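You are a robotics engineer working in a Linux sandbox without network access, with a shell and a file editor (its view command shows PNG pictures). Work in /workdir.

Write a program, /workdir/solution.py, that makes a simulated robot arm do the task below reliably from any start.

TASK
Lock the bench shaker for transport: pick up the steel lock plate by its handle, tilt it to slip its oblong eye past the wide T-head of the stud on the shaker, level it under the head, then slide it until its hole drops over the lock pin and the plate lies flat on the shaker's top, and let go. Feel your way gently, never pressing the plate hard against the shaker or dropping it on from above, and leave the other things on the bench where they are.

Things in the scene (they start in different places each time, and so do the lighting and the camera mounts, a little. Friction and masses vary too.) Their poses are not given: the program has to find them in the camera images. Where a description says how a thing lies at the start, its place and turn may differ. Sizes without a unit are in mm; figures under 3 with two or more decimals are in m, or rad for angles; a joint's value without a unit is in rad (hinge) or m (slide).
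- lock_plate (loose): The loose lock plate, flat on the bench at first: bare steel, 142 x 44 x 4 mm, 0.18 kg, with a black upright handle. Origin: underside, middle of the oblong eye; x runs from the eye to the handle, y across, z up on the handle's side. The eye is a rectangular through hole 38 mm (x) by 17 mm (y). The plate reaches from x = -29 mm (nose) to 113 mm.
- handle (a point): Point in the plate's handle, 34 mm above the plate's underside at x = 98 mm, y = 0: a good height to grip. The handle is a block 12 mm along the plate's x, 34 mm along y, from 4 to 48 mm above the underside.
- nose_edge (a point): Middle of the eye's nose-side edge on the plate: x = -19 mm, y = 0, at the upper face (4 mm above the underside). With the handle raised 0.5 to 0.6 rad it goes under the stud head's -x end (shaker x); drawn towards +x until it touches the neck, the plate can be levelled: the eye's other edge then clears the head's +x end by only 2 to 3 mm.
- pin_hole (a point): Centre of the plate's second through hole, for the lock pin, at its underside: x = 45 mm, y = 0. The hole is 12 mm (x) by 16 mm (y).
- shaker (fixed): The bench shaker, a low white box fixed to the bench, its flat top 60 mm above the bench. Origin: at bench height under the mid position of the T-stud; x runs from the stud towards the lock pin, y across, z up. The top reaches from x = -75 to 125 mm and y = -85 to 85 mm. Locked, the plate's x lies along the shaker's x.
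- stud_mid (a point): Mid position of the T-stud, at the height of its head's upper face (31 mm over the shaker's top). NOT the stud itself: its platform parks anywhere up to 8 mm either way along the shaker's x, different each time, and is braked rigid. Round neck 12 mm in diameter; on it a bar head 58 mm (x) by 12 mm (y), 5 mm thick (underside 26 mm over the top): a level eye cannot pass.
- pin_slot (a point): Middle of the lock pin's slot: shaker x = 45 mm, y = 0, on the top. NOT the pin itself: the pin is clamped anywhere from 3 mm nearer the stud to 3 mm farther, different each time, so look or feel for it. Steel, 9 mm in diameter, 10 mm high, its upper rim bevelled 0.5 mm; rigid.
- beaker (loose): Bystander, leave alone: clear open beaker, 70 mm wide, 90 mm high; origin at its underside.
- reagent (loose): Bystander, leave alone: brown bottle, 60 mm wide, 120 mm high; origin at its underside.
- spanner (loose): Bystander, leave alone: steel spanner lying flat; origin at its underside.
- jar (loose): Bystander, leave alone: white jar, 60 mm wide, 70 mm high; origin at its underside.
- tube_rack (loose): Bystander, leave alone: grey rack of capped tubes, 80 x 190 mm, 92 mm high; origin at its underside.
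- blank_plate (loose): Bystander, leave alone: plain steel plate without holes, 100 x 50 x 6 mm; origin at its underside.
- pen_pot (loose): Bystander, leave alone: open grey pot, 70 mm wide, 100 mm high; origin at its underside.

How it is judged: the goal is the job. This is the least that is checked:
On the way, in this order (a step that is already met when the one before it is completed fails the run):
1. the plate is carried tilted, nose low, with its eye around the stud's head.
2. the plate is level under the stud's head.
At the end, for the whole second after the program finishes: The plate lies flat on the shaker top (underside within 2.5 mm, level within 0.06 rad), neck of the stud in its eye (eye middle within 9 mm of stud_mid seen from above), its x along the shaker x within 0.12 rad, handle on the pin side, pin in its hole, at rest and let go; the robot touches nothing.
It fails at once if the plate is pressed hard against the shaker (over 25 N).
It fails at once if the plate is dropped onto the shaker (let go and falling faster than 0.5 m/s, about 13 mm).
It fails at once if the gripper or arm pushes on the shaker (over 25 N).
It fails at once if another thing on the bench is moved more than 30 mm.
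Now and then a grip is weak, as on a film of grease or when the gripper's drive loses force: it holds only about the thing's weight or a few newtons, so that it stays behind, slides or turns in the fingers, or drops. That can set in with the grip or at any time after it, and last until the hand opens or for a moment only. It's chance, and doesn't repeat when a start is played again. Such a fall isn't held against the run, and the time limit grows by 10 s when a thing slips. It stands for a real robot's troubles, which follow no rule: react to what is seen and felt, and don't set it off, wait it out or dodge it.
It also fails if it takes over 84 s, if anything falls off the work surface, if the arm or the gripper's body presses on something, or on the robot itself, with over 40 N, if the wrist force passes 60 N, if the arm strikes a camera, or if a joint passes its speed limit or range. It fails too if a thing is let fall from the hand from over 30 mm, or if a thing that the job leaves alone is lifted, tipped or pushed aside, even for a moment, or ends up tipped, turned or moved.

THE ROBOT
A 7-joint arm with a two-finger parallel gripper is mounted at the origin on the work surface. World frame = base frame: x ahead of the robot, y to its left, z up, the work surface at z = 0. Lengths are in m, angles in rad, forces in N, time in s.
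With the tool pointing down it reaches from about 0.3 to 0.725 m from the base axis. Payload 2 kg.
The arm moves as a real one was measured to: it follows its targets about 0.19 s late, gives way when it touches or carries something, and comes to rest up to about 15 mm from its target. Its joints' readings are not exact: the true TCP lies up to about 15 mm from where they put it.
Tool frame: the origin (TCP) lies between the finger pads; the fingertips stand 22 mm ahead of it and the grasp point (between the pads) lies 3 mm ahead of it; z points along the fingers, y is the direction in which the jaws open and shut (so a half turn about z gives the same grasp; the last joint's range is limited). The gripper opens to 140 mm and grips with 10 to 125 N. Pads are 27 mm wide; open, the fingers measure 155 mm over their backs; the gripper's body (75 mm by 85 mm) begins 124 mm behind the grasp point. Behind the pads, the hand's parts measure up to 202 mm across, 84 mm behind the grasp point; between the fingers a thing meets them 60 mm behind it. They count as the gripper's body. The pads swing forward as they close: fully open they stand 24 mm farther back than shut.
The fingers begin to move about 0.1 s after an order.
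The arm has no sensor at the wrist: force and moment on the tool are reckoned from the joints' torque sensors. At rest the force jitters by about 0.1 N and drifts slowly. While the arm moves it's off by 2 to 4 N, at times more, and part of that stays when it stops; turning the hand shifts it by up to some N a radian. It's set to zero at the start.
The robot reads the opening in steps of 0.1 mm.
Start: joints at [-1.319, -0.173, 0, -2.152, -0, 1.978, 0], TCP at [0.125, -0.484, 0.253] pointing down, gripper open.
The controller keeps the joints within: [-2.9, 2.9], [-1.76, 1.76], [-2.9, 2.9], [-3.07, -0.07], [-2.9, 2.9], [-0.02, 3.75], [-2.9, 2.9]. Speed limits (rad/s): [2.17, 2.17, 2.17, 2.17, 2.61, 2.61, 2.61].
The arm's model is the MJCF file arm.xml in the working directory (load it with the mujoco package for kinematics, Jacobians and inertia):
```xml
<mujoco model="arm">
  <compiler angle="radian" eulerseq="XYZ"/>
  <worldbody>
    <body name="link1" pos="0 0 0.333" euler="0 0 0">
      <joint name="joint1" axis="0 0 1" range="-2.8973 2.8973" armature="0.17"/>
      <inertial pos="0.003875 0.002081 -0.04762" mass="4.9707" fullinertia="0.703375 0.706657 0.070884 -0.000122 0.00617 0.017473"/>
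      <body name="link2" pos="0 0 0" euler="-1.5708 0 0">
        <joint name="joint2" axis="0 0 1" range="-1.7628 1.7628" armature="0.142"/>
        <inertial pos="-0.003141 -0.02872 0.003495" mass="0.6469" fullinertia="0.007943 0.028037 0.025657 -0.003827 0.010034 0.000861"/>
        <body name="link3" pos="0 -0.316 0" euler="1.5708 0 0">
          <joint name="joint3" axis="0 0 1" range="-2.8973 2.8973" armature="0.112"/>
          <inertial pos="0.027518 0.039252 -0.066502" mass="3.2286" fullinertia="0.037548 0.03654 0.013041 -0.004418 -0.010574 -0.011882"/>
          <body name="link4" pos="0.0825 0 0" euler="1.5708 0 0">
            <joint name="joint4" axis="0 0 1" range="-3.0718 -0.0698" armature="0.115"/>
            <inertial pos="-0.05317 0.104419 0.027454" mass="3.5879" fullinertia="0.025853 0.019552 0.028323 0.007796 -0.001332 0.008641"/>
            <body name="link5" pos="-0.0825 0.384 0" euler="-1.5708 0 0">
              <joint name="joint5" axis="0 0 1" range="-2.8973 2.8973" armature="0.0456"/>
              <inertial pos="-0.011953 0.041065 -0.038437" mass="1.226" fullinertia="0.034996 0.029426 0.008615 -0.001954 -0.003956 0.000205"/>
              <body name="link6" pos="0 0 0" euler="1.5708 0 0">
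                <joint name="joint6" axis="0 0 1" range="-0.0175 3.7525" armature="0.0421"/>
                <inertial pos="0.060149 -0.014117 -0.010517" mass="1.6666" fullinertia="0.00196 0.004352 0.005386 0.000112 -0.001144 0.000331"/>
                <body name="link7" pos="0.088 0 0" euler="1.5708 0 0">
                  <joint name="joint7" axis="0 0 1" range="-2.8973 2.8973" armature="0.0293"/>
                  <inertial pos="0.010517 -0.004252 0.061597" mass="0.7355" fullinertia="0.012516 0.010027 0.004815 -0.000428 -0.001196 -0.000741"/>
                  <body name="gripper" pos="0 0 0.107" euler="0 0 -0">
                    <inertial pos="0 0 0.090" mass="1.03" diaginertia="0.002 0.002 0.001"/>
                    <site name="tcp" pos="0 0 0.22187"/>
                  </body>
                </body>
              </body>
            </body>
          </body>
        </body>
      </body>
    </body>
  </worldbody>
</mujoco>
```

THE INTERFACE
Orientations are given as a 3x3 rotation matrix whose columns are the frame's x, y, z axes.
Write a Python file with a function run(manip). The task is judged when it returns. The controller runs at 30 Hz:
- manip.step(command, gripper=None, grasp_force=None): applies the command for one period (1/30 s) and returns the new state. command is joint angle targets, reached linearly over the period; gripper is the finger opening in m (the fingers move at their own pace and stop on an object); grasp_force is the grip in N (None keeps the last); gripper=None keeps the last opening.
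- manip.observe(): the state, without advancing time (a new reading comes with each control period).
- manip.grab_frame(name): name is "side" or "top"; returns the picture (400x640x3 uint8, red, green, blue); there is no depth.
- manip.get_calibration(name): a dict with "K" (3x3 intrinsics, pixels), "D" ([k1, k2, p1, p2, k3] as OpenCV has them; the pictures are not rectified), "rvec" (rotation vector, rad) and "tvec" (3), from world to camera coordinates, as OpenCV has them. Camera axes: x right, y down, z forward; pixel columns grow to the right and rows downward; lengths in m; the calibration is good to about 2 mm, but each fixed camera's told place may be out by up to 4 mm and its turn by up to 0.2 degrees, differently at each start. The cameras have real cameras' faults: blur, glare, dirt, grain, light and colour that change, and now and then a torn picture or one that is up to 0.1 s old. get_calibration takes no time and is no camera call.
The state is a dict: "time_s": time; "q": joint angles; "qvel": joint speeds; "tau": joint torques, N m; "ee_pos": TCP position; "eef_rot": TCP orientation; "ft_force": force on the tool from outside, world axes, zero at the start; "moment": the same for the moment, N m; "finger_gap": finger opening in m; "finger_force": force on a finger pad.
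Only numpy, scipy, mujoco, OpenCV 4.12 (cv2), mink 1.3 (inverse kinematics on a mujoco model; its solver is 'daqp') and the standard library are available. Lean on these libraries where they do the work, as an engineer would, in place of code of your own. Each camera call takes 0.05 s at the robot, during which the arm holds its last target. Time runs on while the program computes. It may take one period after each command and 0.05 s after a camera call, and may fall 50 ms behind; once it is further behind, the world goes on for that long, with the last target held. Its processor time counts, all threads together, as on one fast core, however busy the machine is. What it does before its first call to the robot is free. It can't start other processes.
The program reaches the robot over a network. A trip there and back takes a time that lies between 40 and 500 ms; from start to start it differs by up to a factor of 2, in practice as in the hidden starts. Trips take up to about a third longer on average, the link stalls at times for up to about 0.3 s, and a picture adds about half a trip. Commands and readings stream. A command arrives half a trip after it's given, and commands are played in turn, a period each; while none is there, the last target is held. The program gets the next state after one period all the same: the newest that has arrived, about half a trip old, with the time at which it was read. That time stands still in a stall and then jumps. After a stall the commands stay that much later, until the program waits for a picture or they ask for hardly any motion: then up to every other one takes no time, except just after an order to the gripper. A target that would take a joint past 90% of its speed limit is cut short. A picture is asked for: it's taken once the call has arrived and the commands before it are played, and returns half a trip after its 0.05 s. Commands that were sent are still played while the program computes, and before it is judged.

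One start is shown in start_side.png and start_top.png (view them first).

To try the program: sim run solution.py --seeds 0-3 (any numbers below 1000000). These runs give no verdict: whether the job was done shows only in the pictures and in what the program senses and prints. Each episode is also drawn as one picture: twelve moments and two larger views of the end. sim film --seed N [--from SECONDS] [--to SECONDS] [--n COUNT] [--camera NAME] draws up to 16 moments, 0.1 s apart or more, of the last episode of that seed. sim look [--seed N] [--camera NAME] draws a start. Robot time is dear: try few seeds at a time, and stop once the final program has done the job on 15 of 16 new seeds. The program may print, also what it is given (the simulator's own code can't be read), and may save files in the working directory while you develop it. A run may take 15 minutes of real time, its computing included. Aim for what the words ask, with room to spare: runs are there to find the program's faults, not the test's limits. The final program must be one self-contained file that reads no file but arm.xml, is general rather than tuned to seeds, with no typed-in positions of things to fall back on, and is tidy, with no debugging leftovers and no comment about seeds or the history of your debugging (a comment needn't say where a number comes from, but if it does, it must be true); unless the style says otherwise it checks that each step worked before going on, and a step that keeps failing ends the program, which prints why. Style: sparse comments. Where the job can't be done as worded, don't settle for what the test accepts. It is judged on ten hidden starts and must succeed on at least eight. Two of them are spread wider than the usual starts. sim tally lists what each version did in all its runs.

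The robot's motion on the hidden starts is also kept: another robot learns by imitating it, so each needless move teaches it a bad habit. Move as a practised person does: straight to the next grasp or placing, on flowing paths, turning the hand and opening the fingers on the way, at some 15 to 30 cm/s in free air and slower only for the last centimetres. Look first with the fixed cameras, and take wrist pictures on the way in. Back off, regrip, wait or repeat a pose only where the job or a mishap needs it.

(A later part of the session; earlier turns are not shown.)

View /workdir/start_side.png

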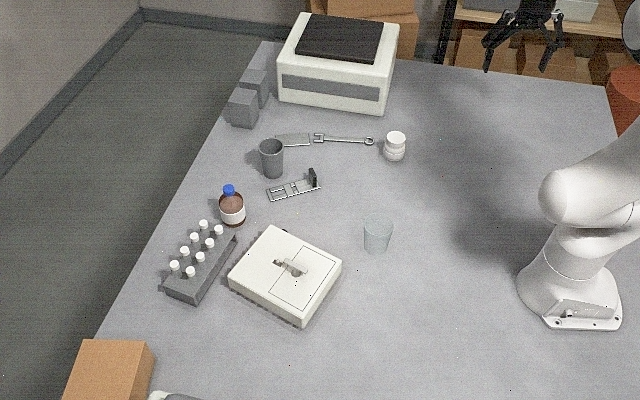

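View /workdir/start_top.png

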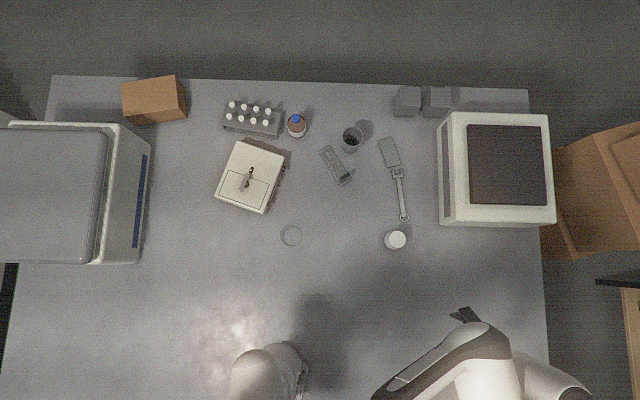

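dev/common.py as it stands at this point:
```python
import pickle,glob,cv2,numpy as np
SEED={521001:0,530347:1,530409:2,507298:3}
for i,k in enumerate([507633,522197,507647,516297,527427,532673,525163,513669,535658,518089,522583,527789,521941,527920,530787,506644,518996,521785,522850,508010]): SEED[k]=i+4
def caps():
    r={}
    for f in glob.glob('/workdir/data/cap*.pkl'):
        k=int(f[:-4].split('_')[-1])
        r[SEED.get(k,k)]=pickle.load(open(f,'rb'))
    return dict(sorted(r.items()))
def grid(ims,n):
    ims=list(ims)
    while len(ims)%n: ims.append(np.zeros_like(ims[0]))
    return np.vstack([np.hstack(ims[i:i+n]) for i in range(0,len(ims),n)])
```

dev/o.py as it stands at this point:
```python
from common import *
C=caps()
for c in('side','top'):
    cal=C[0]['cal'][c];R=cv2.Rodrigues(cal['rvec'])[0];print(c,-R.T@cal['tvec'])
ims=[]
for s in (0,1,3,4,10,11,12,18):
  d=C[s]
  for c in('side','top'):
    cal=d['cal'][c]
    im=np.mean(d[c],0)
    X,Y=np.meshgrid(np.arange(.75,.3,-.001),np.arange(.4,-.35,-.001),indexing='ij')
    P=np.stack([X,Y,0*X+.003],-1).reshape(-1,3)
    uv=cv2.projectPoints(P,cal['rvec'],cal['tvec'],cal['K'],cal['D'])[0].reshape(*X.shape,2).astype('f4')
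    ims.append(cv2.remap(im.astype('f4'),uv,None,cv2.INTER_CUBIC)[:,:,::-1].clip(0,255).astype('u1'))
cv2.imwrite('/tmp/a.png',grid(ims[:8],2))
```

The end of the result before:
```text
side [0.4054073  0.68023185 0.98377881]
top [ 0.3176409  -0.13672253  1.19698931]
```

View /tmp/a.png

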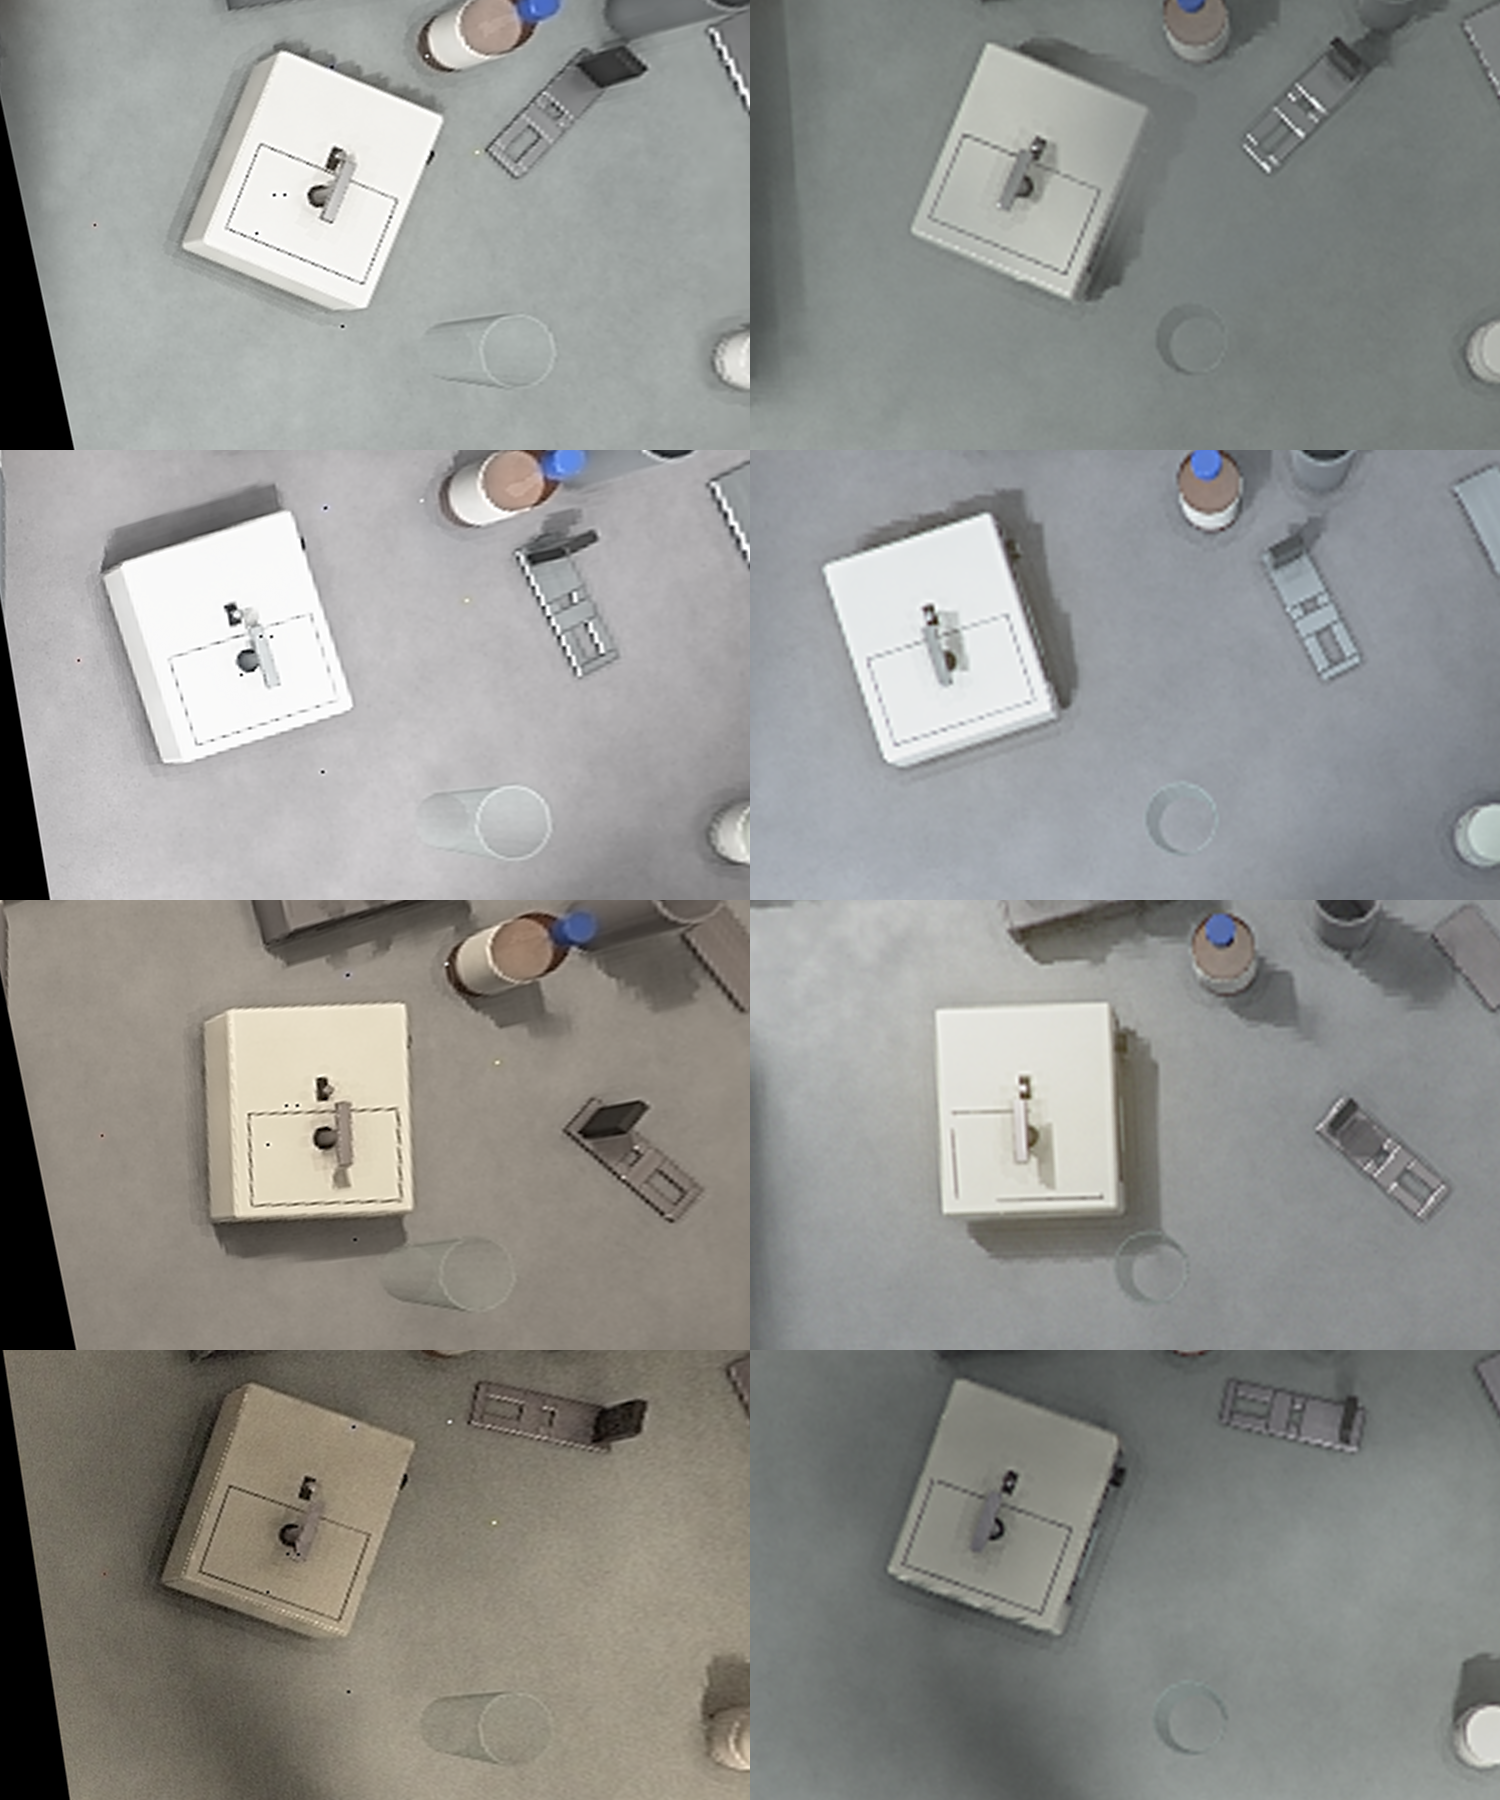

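```bash
cd /workdir; cat > dev/armid.py <<'E'
import numpy as np, pickle, mujoco, mink
from scipy.spatial.transform import Rotation as Rot
m=mujoco.MjModel.from_xml_path('arm.xml'); cfg=mink.Configuration(m)
ft=mink.FrameTask('tcp','site',1.,.3); pt=mink.PostureTask(m,[0,0,.02,0,0,0,0]); pt.set_target(np.zeros(7))
def ik(p,R,q):
    cfg.update(q); ft.set_target(mink.SE3.from_rotation_and_translation(mink.SO3.from_matrix(R),p))
    for i in range(3): cfg.integrate_inplace(mink.solve_ik(cfg,[ft,pt],1.,'daqp',1e-6),1.)
    return cfg.q.copy()
def run(manip):
    s=manip.observe(); L=[]; st=dict(q=s['q'].copy(),p=s['ee_pos'],R=s['eef_rot']); pics=[]
    def go(p,R,T,g=None,lin=False):
        p0,R0=st['p'],st['R']; w=Rot.from_matrix(R@R0.T).as_rotvec(); n=int(T*30)
        for i in range(1,n+1):
            u=i/n
            if not lin: u=u**3*(10-15*u+6*u*u)
            pp=p0+u*(np.array(p)-p0); st['q']=ik(pp,Rot.from_rotvec(u*w).as_matrix()@R0,st['q'])
            s=manip.step(st['q'],g); L.append(dict(s,cmd=st['q'].copy(),pc=pp))
        st['p'],st['R']=np.array(p),R
    def hold(T): go(st['p'],st['R'],T)
    def pic(): pics.append((manip.observe(),{c:manip.grab_frame(c) for c in('side','top')}))
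    D=np.diag([1.,-1,-1]); Z=lambda a:Rot.from_euler('z',a).as_matrix()
    R1=Z(-1.7)@D
    go([.48,-.12,.2],R1,2.5,.055); go([.48,-.12,.1],R1,1); hold(1); pic()
    go([.48,-.12,.2],R1,1,.012)
    R2=Z(-.2)@Rot.from_euler('y',-.55).as_matrix()@Z(-1.57)@D
    go([.57,.17,.2],R2,2.5); hold(1.5); pic()
    for d in([0,.01,0],[0,-.02,0],[.02,0,0],[-.02,0,0],[0,0,-.02],[0,0,.02]):
        go(st['p']+d,R2,1.5,lin=True); hold(.7)
    go([.57,.17,.17],Z(-1.77)@D,2.5); hold(1); pic()
    cal={c:manip.get_calibration(c) for c in('side','top')}
    pickle.dump((L,pics,cal),open('data/id_%d.pkl'%int(abs(cal['side']['tvec'][0])*1e6),'wb'))
E
sim run dev/armid.py --seeds 0-1
cat >> dev/common.py <<'E'
def plot(series,path,w=1500,h=190):
    cols=[(0,0,255),(0,160,0),(255,0,0),(0,170,220),(200,0,200),(160,160,0),(0,0,0)]
    out=[]
    for name,t,y in series:
        y=np.asarray(y,float).reshape(len(t),-1); t=np.asarray(t); im=np.full((h,w,3),255,'u1')
        lo,hi=np.nanmin(y),np.nanmax(y); hi+=1e-9
        X=60+(t-t[0])/(t[-1]-t[0])*(w-70); f=lambda v:h-15-(v-lo)/(hi-lo)*(h-30)
        for k in range(int(t[0])+1,int(t[-1])+1):
            x=int(60+(k-t[0])/(t[-1]-t[0])*(w-70)); cv2.line(im,(x,0),(x,h),(230,230,230)); cv2.putText(im,str(k),(x,h-2),0,.35,(0,0,0))
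        for v in np.linspace(lo,hi,5): cv2.putText(im,'%.3g'%v,(0,int(f(v))),0,.4,(0,0,0)); cv2.line(im,(55,int(f(v))),(w,int(f(v))),(230,230,230))
        if lo<0<hi: cv2.line(im,(55,int(f(0))),(w,int(f(0))),(150,150,150))
        for j in range(y.shape[1]):
            ok=np.isfinite(y[:,j]); cv2.polylines(im,[np.stack([X,f(y[:,j])],1)[ok].astype('i4')],False,cols[j%7],1,cv2.LINE_AA)
        cv2.putText(im,name,(70,14),0,.5,(0,0,0)); out.append(im)
    cv2.imwrite(path,np.vstack(out))
E
cat > dev/o.py <<'E'
from common import *
L,pics,cal=pickle.load(open('data/id_521001.pkl','rb'))
A=lambda k:np.array([l[k] for l in L]); t=np.arange(len(L))/30
plot([('err mm',t,(A('pc')-A('ee_pos')).clip(-.025,.025)*1e3),('qerr',t,(A('cmd')-A('q')).clip(-.04,.04)),('F',t,A('ft_force')),('M',t,A('moment')),('pos',t[270:690],np.hstack([A('ee_pos')-A('pc')[270],A('pc')-A('pc')[270]])[270:690]*1e3),('dt',t[1:],np.diff(A('time_s')).clip(0,.2)),('gap',t,A('finger_gap'))],'/tmp/a.png')
cv2.imwrite('/tmp/b.png',grid([cv2.resize(p[1][c][40:340,140:500,::-1],None,fx=2,fy=2,interpolation=cv2.INTER_CUBIC) for p in pics for c in('side','top')],2))
E
python dev/o.py
```

View /tmp/a.png

View /tmp/b.png

```text
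seed 0: ran (29.19 s)
  peaks (forces smoothed over 0.04 s; joint_speed as a share of its limit): {'wrist_N': 1.23, 'joint_speed': 0.45}
seed 1: ran (28.65 s)
  peaks (forces smoothed over 0.04 s; joint_speed as a share of its limit): {'wrist_N': 1.22, 'joint_speed': 0.45}
seed 0 drawn, picture: /workdir/pics/film_26_0.png
seed 1 drawn, picture: /workdir/pics/film_26_1.png
2 run
```

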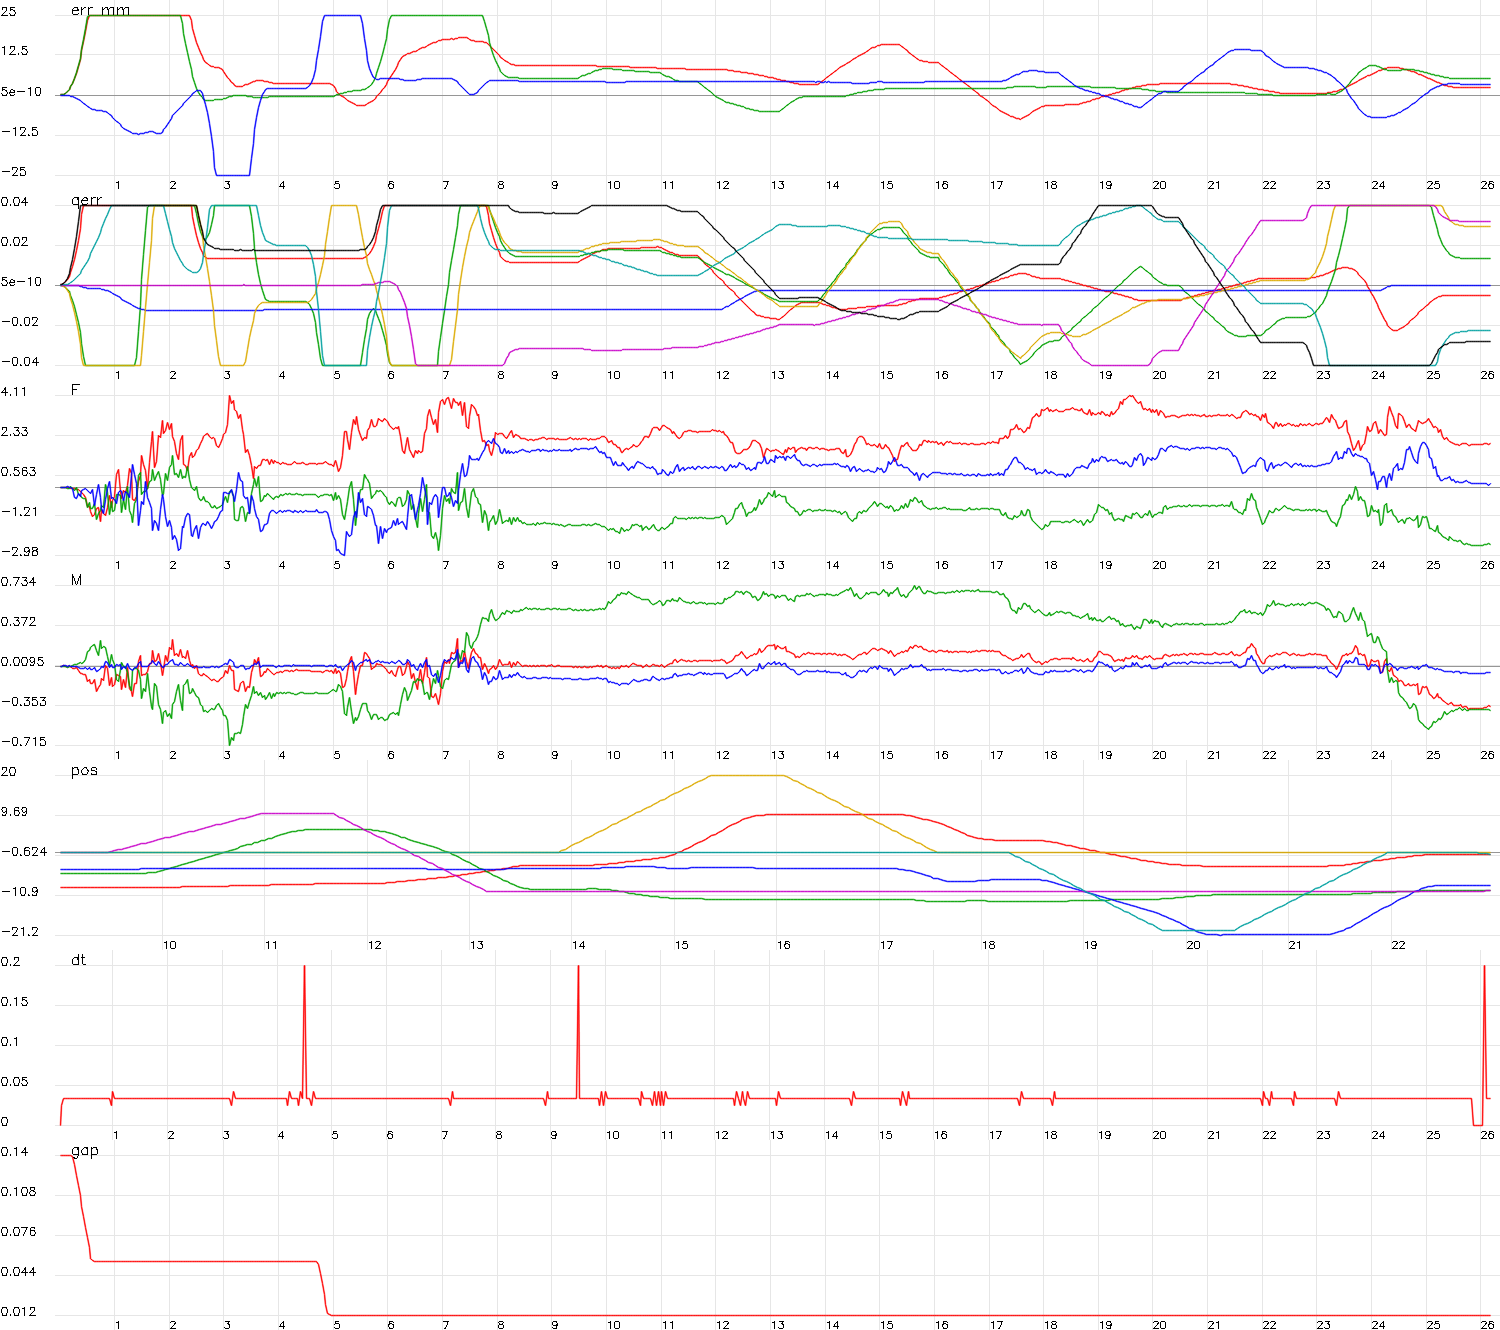

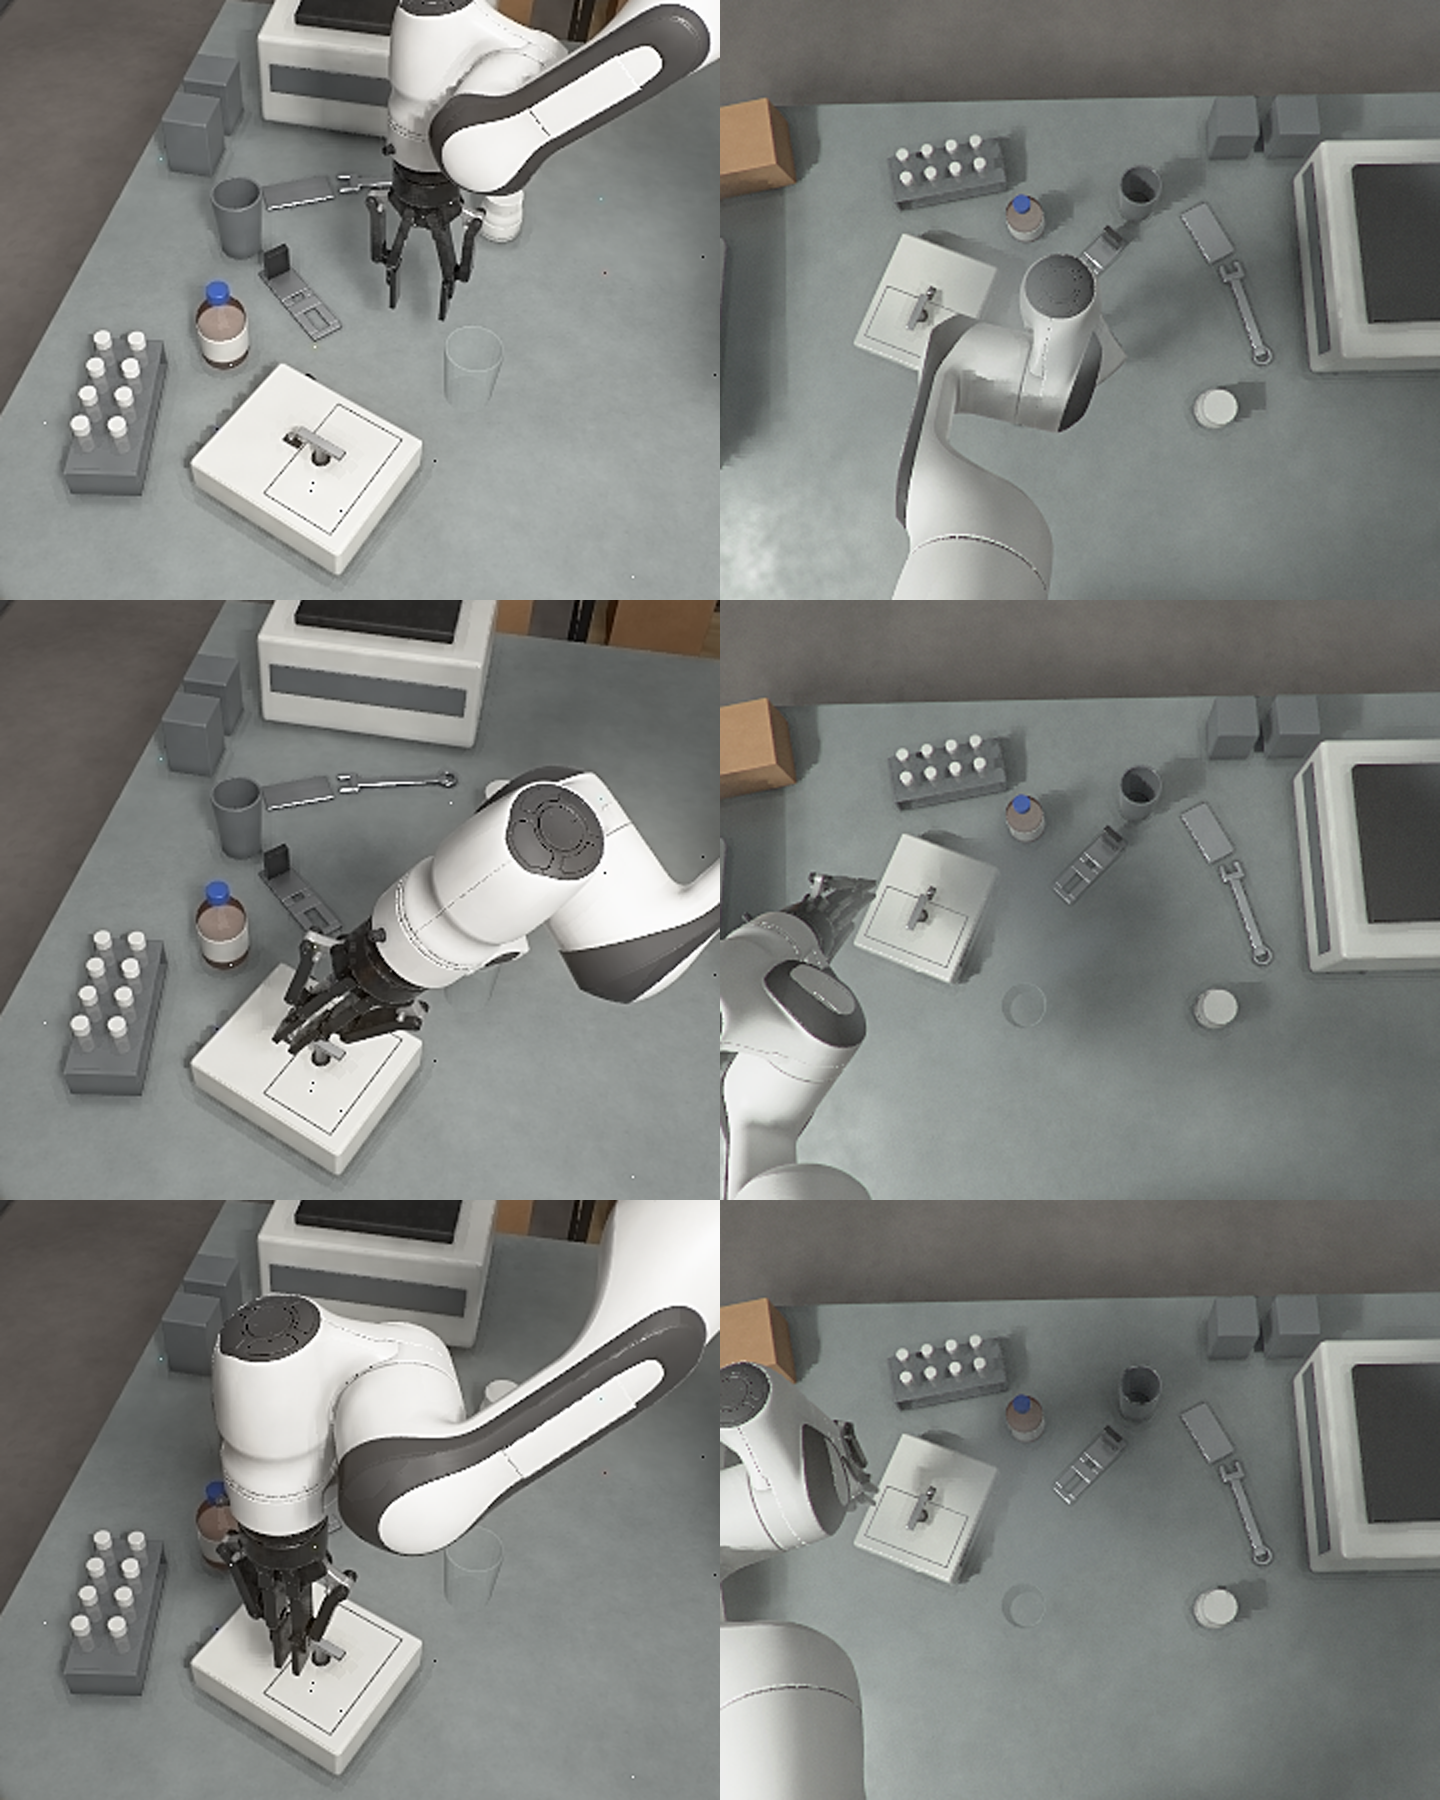

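```bash
cd /workdir; cat > dev/fit.py <<'E'
from common import *
import mujoco
from scipy.optimize import least_squares
from scipy.ndimage import gaussian_filter1d as gf
np.set_printoptions(precision=3,suppress=True,linewidth=160)
m=mujoco.MjModel.from_xml_path('arm.xml');d=mujoco.MjData(m)
for fn in sorted(glob.glob('data/id_*')):
  L,pics,cal=pickle.load(open(fn,'rb'))
  A=lambda k:np.array([l[k] for l in L])
  q,v,cmd,t,tau=A('q'),A('qvel'),A('cmd'),A('time_s'),A('tau'); n=len(L)
  J=[];Jf=[];G=[];M=[]
  for i in range(n):
    d.qpos[:]=q[i];d.qvel[:]=v[i];mujoco.mj_forward(m,d);j=np.zeros((6,7));mujoco.mj_jacSite(m,d,j[:3],j[3:],0);J.append(j);G.append(d.qfrc_bias.copy())
    mm=np.zeros((7,7))
    for k in range(7): mujoco.mj_mulM(m,d,mm[k],np.eye(7)[k])
    M.append(mm)
    j=np.zeros((6,7));mujoco.mj_jacBody(m,d,j[:3],j[3:],m.body('gripper').id);Jf.append(j)
  J,Jf,G,M=map(np.array,(J,Jf,G,M)); a=np.gradient(gf(v,1,axis=0),axis=0)*30; Ma=np.einsum('nij,nj->ni',M,a)
  ok=np.ones(n,bool)
  for i in np.where(abs(np.diff(t)-1/30)>.02)[0]: ok[max(0,i-6):i+12]=False
  mv=(abs(v)>.008)&ok[:,None]
  print(fn,mv.sum(0))
  for nm,JJ in(('tcp',J),('flange',Jf)):
    def model(p):
      c=np.stack([np.interp(np.arange(n)-p[0],np.arange(n),cmd[:,k]) for k in range(7)],1); e=c-q
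      Kx=np.repeat(p[1:3],3);Dx=np.repeat(p[3:5],3)
      w=Kx*np.einsum('nij,nj->ni',JJ,e)-Dx*np.einsum('nij,nj->ni',JJ,v)
      return np.einsum('nij,ni->nj',JJ,w)+KQ*e-p[5:12]*v-Ma
    KQ=np.array([40,30,50,25,35,25,10.])
    def res(p): return ((model(p)-p[12:19]*np.sign(v)-p[19:26])[mv])
    r=least_squares(res,np.r_[5,400,15,37,2,4,6,5,5,3,2,1,np.ones(7),np.zeros(7)],loss='soft_l1',f_scale=.1)
    print(nm,np.std(r.fun),r.x[:5],'\n D',r.x[5:12],'\n fr',r.x[12:19],'\n b',r.x[19:])
  u=model(r.x)
  if '521' in fn: plot([('j%d u, 20v, tau-G'%k,np.arange(n)/30,np.c_[u[:,k].clip(-3,3),(v[:,k]*20).clip(-1,1),(tau-G)[:,k].clip(-3,3)]) for k in range(7)],'/tmp/a.png')
E
python dev/fit.py
```

View /tmp/a.png

```text
data/id_521001.pkl [274 347  45 348 165 284 325]
tcp 0.23660493202166732 [  4.925 117.615   1.849  13.125   1.134] 
 D [7.787 7.113 0.916 6.771 5.736 3.624 1.635] 
 fr [0.519 0.584 0.176 0.641 1.132 0.612 0.31 ] 
 b [ 0.199 -0.575 -0.279  0.478  0.048  0.252  0.036]
flange 0.09985240121960882 [  6.443 350.199  12.231  35.29    1.906] 
 D [ 5.284  7.626 -8.659  6.436  4.069  2.561  1.289] 
 fr [0.734 1.009 0.429 0.905 1.182 0.615 0.384] 
 b [ 0.106 -1.067 -0.294  0.632  0.14   0.257  0.073]
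data/id_530347.pkl [273 347  45 352 166 280 323]
tcp 0.23733561527750865 [  2.931 115.981   1.742  12.831   1.107] 
 D [7.783 7.133 1.848 6.763 5.73  3.64  1.633] 
 fr [0.519 0.581 0.159 0.645 1.134 0.607 0.31 ] 
 b [ 0.202 -0.568 -0.278  0.471  0.048  0.249  0.035]
flange 0.10039031239012591 [  4.457 352.429  12.397  35.441   1.932] 
 D [ 5.249  7.644 -6.191  6.455  4.049  2.545  1.285] 
 fr [0.739 1.011 0.392 0.908 1.186 0.618 0.386] 
 b [ 0.109 -1.073 -0.296  0.639  0.142  0.257  0.073]
```

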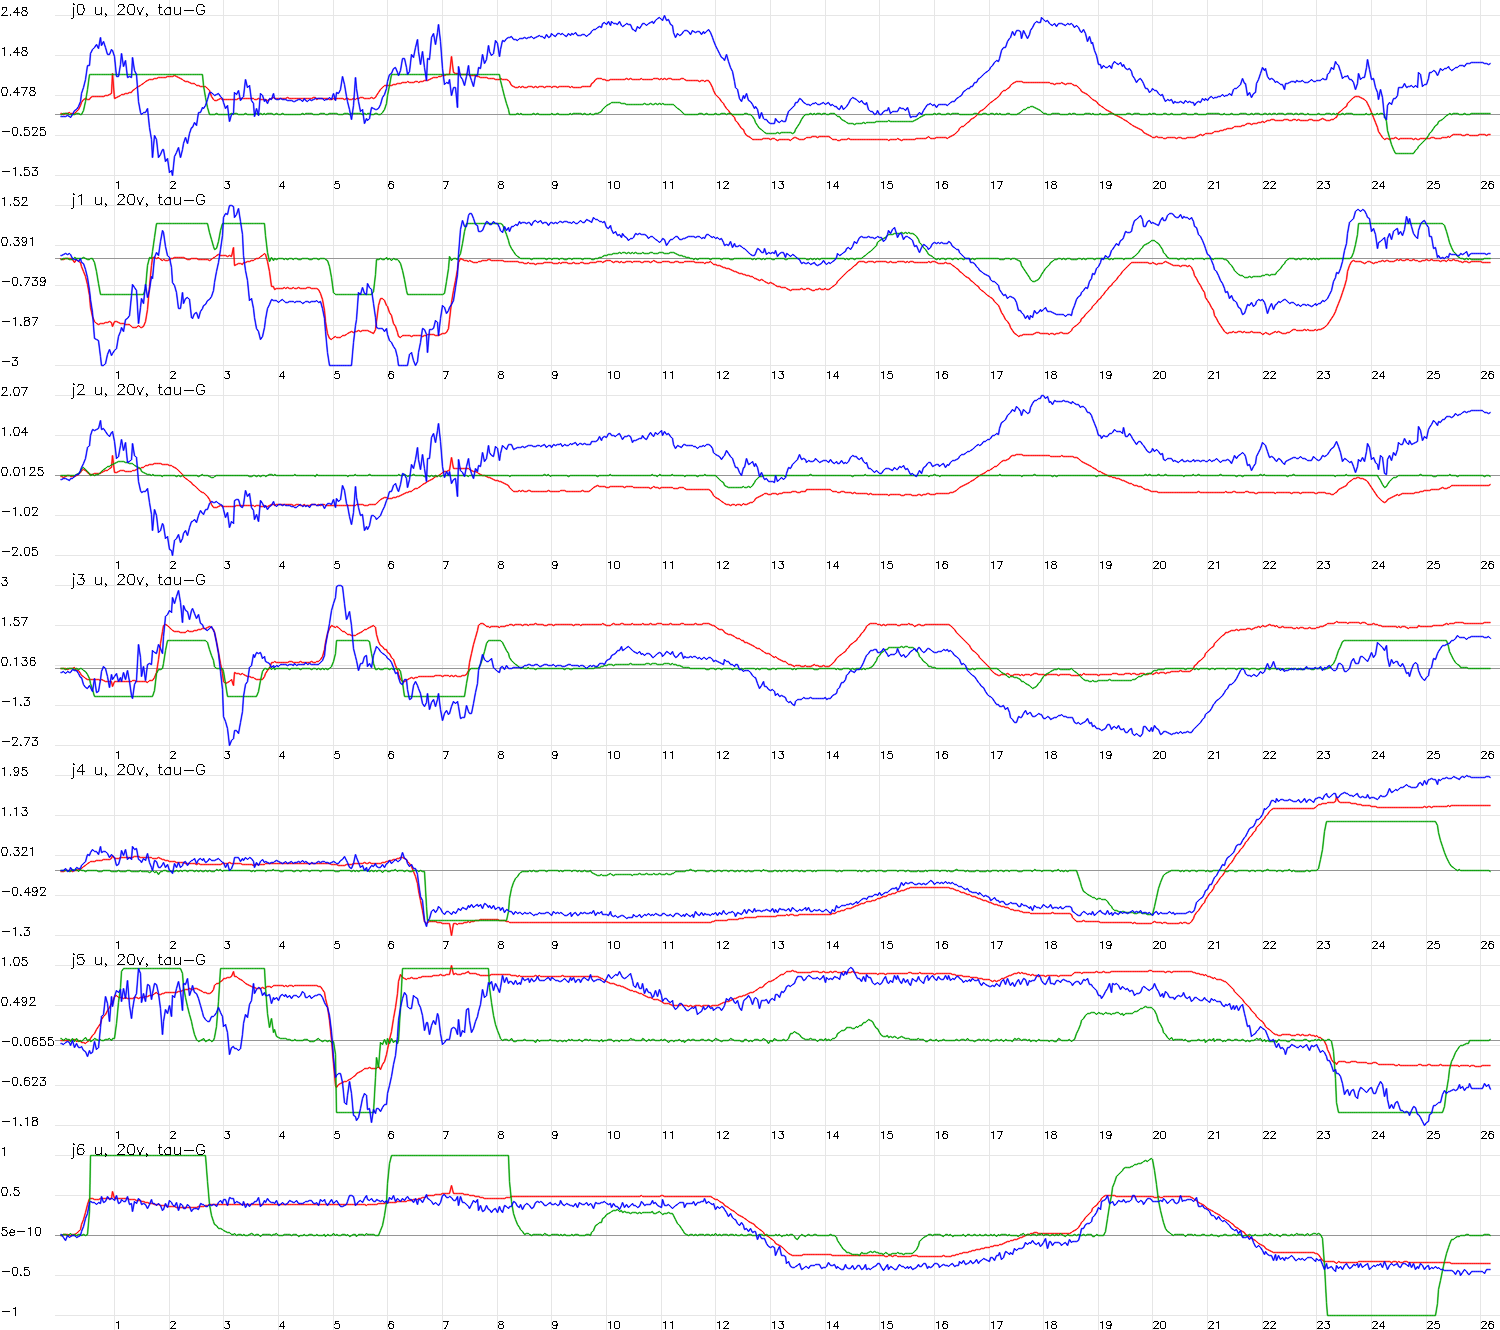

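```bash
cd /workdir; cat > dev/vis.py <<'E'
import cv2
import numpy as np
from scipy import fft
from scipy.spatial.transform import Rotation
cv2.setNumThreads(1)
MM = 1e-3

def pose(p=(0, 0, 0), rotvec=(0, 0, 0)):
    T = np.eye(4)
    T[:3, :3] = cv2.Rodrigues(np.array(rotvec, float))[0]
    T[:3, 3] = p
    return T

def apply(T, pts):
    return np.asarray(pts) @ T[:3, :3].T + T[:3, 3]

inv = np.linalg.inv

def yaw_of(T):
    return np.arctan2(T[1, 0], T[0, 0])

class Camera:
    def __init__(self, cal):
        self.K, self.D = np.array(cal["K"]), np.array(cal["D"])
        self.T = pose(cal["tvec"], cal["rvec"])

    @property
    def centre(self):
        return inv(self.T)[:3, 3]

    def project(self, pts):
        c = apply(self.T, pts)
        x, y = c[..., 0] / c[..., 2], c[..., 1] / c[..., 2]
        k1, k2, p1, p2, k3 = self.D
        r = x * x + y * y
        g = 1 + r * (k1 + r * (k2 + r * k3))
        u = x * g + 2 * p1 * x * y + p2 * (r + 2 * x * x)
        v = y * g + 2 * p2 * x * y + p1 * (r + 2 * y * y)
        return np.stack([u * self.K[0, 0] + self.K[0, 2], v * self.K[1, 1] + self.K[1, 2]], -1)

def rect(x0, x1, y0, y1):
    c = [(x0, y0), (x1, y0), (x1, y1), (x0, y1)]
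    return [(c[i], c[(i + 1) % 4]) for i in range(4)]

PLATE_LINES = rect(-29, 113, -22, 22) + 2 * rect(-19, 19, -8.5, 8.5) + rect(39, 51, -8, 8)
SHAKER_LINES = rect(-75, 125, -85, 85) + rect(-62, 27, -70, 70)
CELL = 2.5 * MM
AREA = (0.2, 0.85, -0.5, 0.5)

def find_outline(cams, images, lines, z, count, steps=90):
    """Best (score, pose) matches of a flat outline lying at height z."""
    xs, ys = np.arange(AREA[0], AREA[1], CELL), np.arange(AREA[2], AREA[3], CELL)
    grid = np.stack(np.broadcast_arrays(xs[:, None], ys[None], z), -1)
    shape = [fft.next_fast_len(n + 20) for n in grid.shape[:2]]
    field = 0
    for name, cam in cams.items():
        flat = cv2.remap(images[name], cam.project(grid).astype("f4"), None, cv2.INTER_CUBIC, borderMode=cv2.BORDER_REPLICATE)
        g = cv2.Sobel(flat, -1, 0, 1) + 1j * cv2.Sobel(flat, -1, 1, 0)
        power = np.abs(g) ** 2
        field = field + g * g / (power + 12 * np.median(power) + 1e-6)
    field = cv2.GaussianBlur(field.real, (0, 0), .8) + 1j * cv2.GaussianBlur(field.imag, (0, 0), .8)
    spectrum = fft.fft2(field.astype("c8"), shape)
    pts, turn = [], []
    for a, b in lines:
        a, b = complex(*a) * MM, complex(*b) * MM
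        n = int(abs(b - a) / MM)
        pts += list(np.linspace(a, b, n))
        turn += [-((b - a) / abs(b - a)) ** 2] * n
    pts, turn = np.array(pts), np.array(turn) / len(pts)
    found = []
    for yaw in np.arange(steps) * 2 * np.pi / steps:
        p = pts * np.exp(1j * yaw) / CELL
        kernel = np.zeros(shape, "c8")
        np.add.at(kernel, (-np.rint(p.real).astype(int), -np.rint(p.imag).astype(int)), np.conj(turn * np.exp(2j * yaw)))
        score = fft.ifft2(spectrum * fft.fft2(kernel)).real[:len(xs), :len(ys)]
        i, j = np.unravel_index(score.argmax(), score.shape)
        found.append((score[i, j], xs[i], ys[j], yaw))
    best = []
    for s, x, y, yaw in sorted(found, reverse=True):
        if all(np.hypot(x - b[1], y - b[2]) > 0.015 or np.cos(yaw - b[3]) < 0.95 for b in best):
            best.append((s, x, y, yaw))
    return [(s, pose((x, y, 0), (0, 0, yaw))) for s, x, y, yaw in best[:count]]

def merge(frames):
    grey = [f.astype("f4").mean(2) for f in frames]
    level = np.mean([g.mean() for g in grey])
    return np.median([g * (level / g.mean()) for g in grey], 0).astype("f4")
E
cat > dev/o.py <<'E'
from common import *
from vis import *
import time
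C=caps(); out={}; ims=[]
for s,d in C.items():
    cams={c:Camera(d['cal'][c]) for c in d['cal']}; im={c:merge(d[c][:3]) for c in cams}
    t=time.process_time()
    S=find_outline(cams,im,SHAKER_LINES,.06,3); P=find_outline(cams,im,PLATE_LINES,.003,3)
    f=lambda R:' '.join('%.2f(%.3f %.3f %.2f)'%(a,T[0,3],T[1,3],yaw_of(T)) for a,T in R)
    print(s,'%.2f'%(time.process_time()-t),f(S[:2]),'|',f(P)); out[s]=(S[0][1],P[0][1])
    for c in cams:
        X,Y=np.meshgrid(np.arange(-50,140),np.arange(50,-50,-1)); g=apply(P[0][1],np.stack([X,Y,0*X+3],-1)*MM)
        ims.append(cv2.remap(im[c],cams[c].project(g).astype('f4'),None,cv2.INTER_CUBIC).clip(0,255).astype('u1'))
cv2.imwrite('/tmp/a.png',grid(ims,8)); pickle.dump(out,open('data/coarse.pkl','wb'))
E
python dev/o.py
```

View /tmp/a.png

```text
0 0.27 1.08(0.545 0.118 -0.35) 0.86(0.593 0.098 2.72) | 0.80(0.608 -0.120 -0.77) 0.53(0.498 0.038 -0.42) 0.50(0.638 -0.387 0.49)
1 0.27 0.98(0.530 0.188 0.28) 0.85(0.578 0.203 -2.86) | 0.76(0.555 -0.180 0.42) 0.48(0.703 -0.335 -2.65) 0.43(0.575 -0.410 -2.86)
2 0.27 1.12(0.523 0.123 -0.35) 0.83(0.570 0.105 2.79) | 0.55(0.553 -0.185 1.54) 0.52(0.800 0.415 -1.40) 0.48(0.555 -0.102 -1.61)
3 0.27 1.27(0.505 0.113 0.07) 0.99(0.558 0.115 3.14) | 0.86(0.465 -0.265 0.84) 0.67(0.413 0.153 -1.54) 0.65(0.415 0.070 1.61)
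4 0.25 1.11(0.558 0.143 -0.35) 0.79(0.605 0.125 2.79) | 0.62(0.693 -0.102 -1.75) 0.42(0.645 -0.400 0.49) 0.40(0.720 -0.360 -2.65)
5 0.24 0.92(0.550 0.173 -0.21) 0.77(0.600 0.163 2.93) | 0.80(0.505 -0.287 1.54) 0.61(0.505 -0.207 -1.54) 0.53(0.675 -0.337 -2.72)
6 0.26 1.06(0.533 0.125 -0.14) 0.80(0.583 0.118 3.00) | 0.85(0.453 -0.357 1.61) 0.57(0.450 -0.272 -1.54) 0.53(0.565 0.198 -0.07)
7 0.26 1.11(0.543 0.180 -0.21) 0.85(0.595 0.170 2.93) | 1.01(0.598 -0.135 0.91) 0.64(0.750 -0.007 1.61) 0.61(0.743 0.085 -1.47)
8 0.27 1.30(0.518 0.183 0.21) 0.99(0.568 0.193 -2.93) | 0.91(0.480 -0.307 0.42) 0.52(0.723 -0.382 -2.86) 0.52(0.495 -0.427 0.00)
9 0.25 0.82(0.560 0.128 0.21) 0.67(0.610 0.130 -2.93) | 0.78(0.525 -0.067 -1.26) 0.49(0.525 -0.067 1.88) 0.40(0.678 0.038 -3.00)
10 0.27 1.09(0.558 0.118 -0.28) 0.86(0.608 0.100 2.86) | 0.73(0.480 -0.047 -1.75) 0.56(0.610 -0.400 0.21) 0.54(0.695 -0.382 -2.93)
11 0.27 0.86(0.505 0.138 -0.35) 0.68(0.550 0.120 2.79) | 0.74(0.570 -0.282 2.16) 0.48(0.525 -0.217 -0.98) 0.44(0.553 0.205 -0.35)
12 0.29 1.31(0.515 0.185 -0.28) 1.01(0.565 0.170 2.86) | 1.05(0.528 -0.102 -0.98) 0.71(0.573 -0.167 2.16) 0.57(0.530 -0.102 2.02)
13 0.25 0.97(0.560 0.178 -0.21) 0.77(0.610 0.168 2.93) | 0.64(0.425 -0.197 0.56) 0.51(0.565 0.078 -0.14) 0.44(0.723 0.170 -1.75)
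14 0.26 1.06(0.555 0.128 0.28) 0.84(0.603 0.140 -2.86) | 0.96(0.548 -0.277 0.91) 0.59(0.593 -0.217 -2.23) 0.57(0.480 0.073 1.82)
15 0.27 1.22(0.540 0.175 -0.35) 0.98(0.590 0.155 2.79) | 1.06(0.498 -0.295 0.56) 0.59(0.698 -0.270 -2.44) 0.57(0.563 -0.255 -2.58)
16 0.27 1.04(0.533 0.128 -0.14) 0.85(0.583 0.123 3.00) | 0.85(0.700 -0.077 -1.75) 0.62(0.503 0.213 -0.14) 0.57(0.478 -0.410 0.07)
17 0.27 1.11(0.553 0.108 -0.14) 0.91(0.603 0.100 3.00) | 0.68(0.455 -0.277 -2.79) 0.48(0.508 0.013 -0.07) 0.44(0.525 0.018 -0.14)
18 0.29 1.01(0.525 0.168 -0.35) 0.80(0.573 0.150 2.79) | 0.85(0.413 -0.182 0.70) 0.58(0.640 -0.350 0.21) 0.51(0.475 -0.122 -2.37)
19 0.28 1.31(0.533 0.183 -0.35) 0.99(0.580 0.165 2.79) | 0.97(0.545 -0.240 1.26) 0.60(0.568 -0.167 -1.88) 0.60(0.640 -0.375 0.21)
20 0.29 1.24(0.515 0.133 0.00) 0.99(0.568 0.133 3.14) | 0.98(0.465 -0.142 0.35) 0.58(0.468 0.100 1.54) 0.57(0.480 0.208 0.00)
21 0.27 0.99(0.555 0.153 -0.35) 0.79(0.605 0.135 2.79) | 0.64(0.600 -0.270 -1.88) 0.56(0.460 0.150 1.26) 0.47(0.508 0.070 -0.35)
22 0.27 1.21(0.525 0.110 0.07) 0.92(0.575 0.115 -3.07) | 1.03(0.535 -0.230 -0.91) 0.65(0.425 0.110 -1.47) 0.63(0.433 0.028 1.68)
23 0.25 1.19(0.548 0.153 -0.35) 0.89(0.595 0.135 2.79) | 0.97(0.503 -0.235 0.84) 0.63(0.700 -0.275 -2.37) 0.57(0.465 0.215 -1.88)
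```

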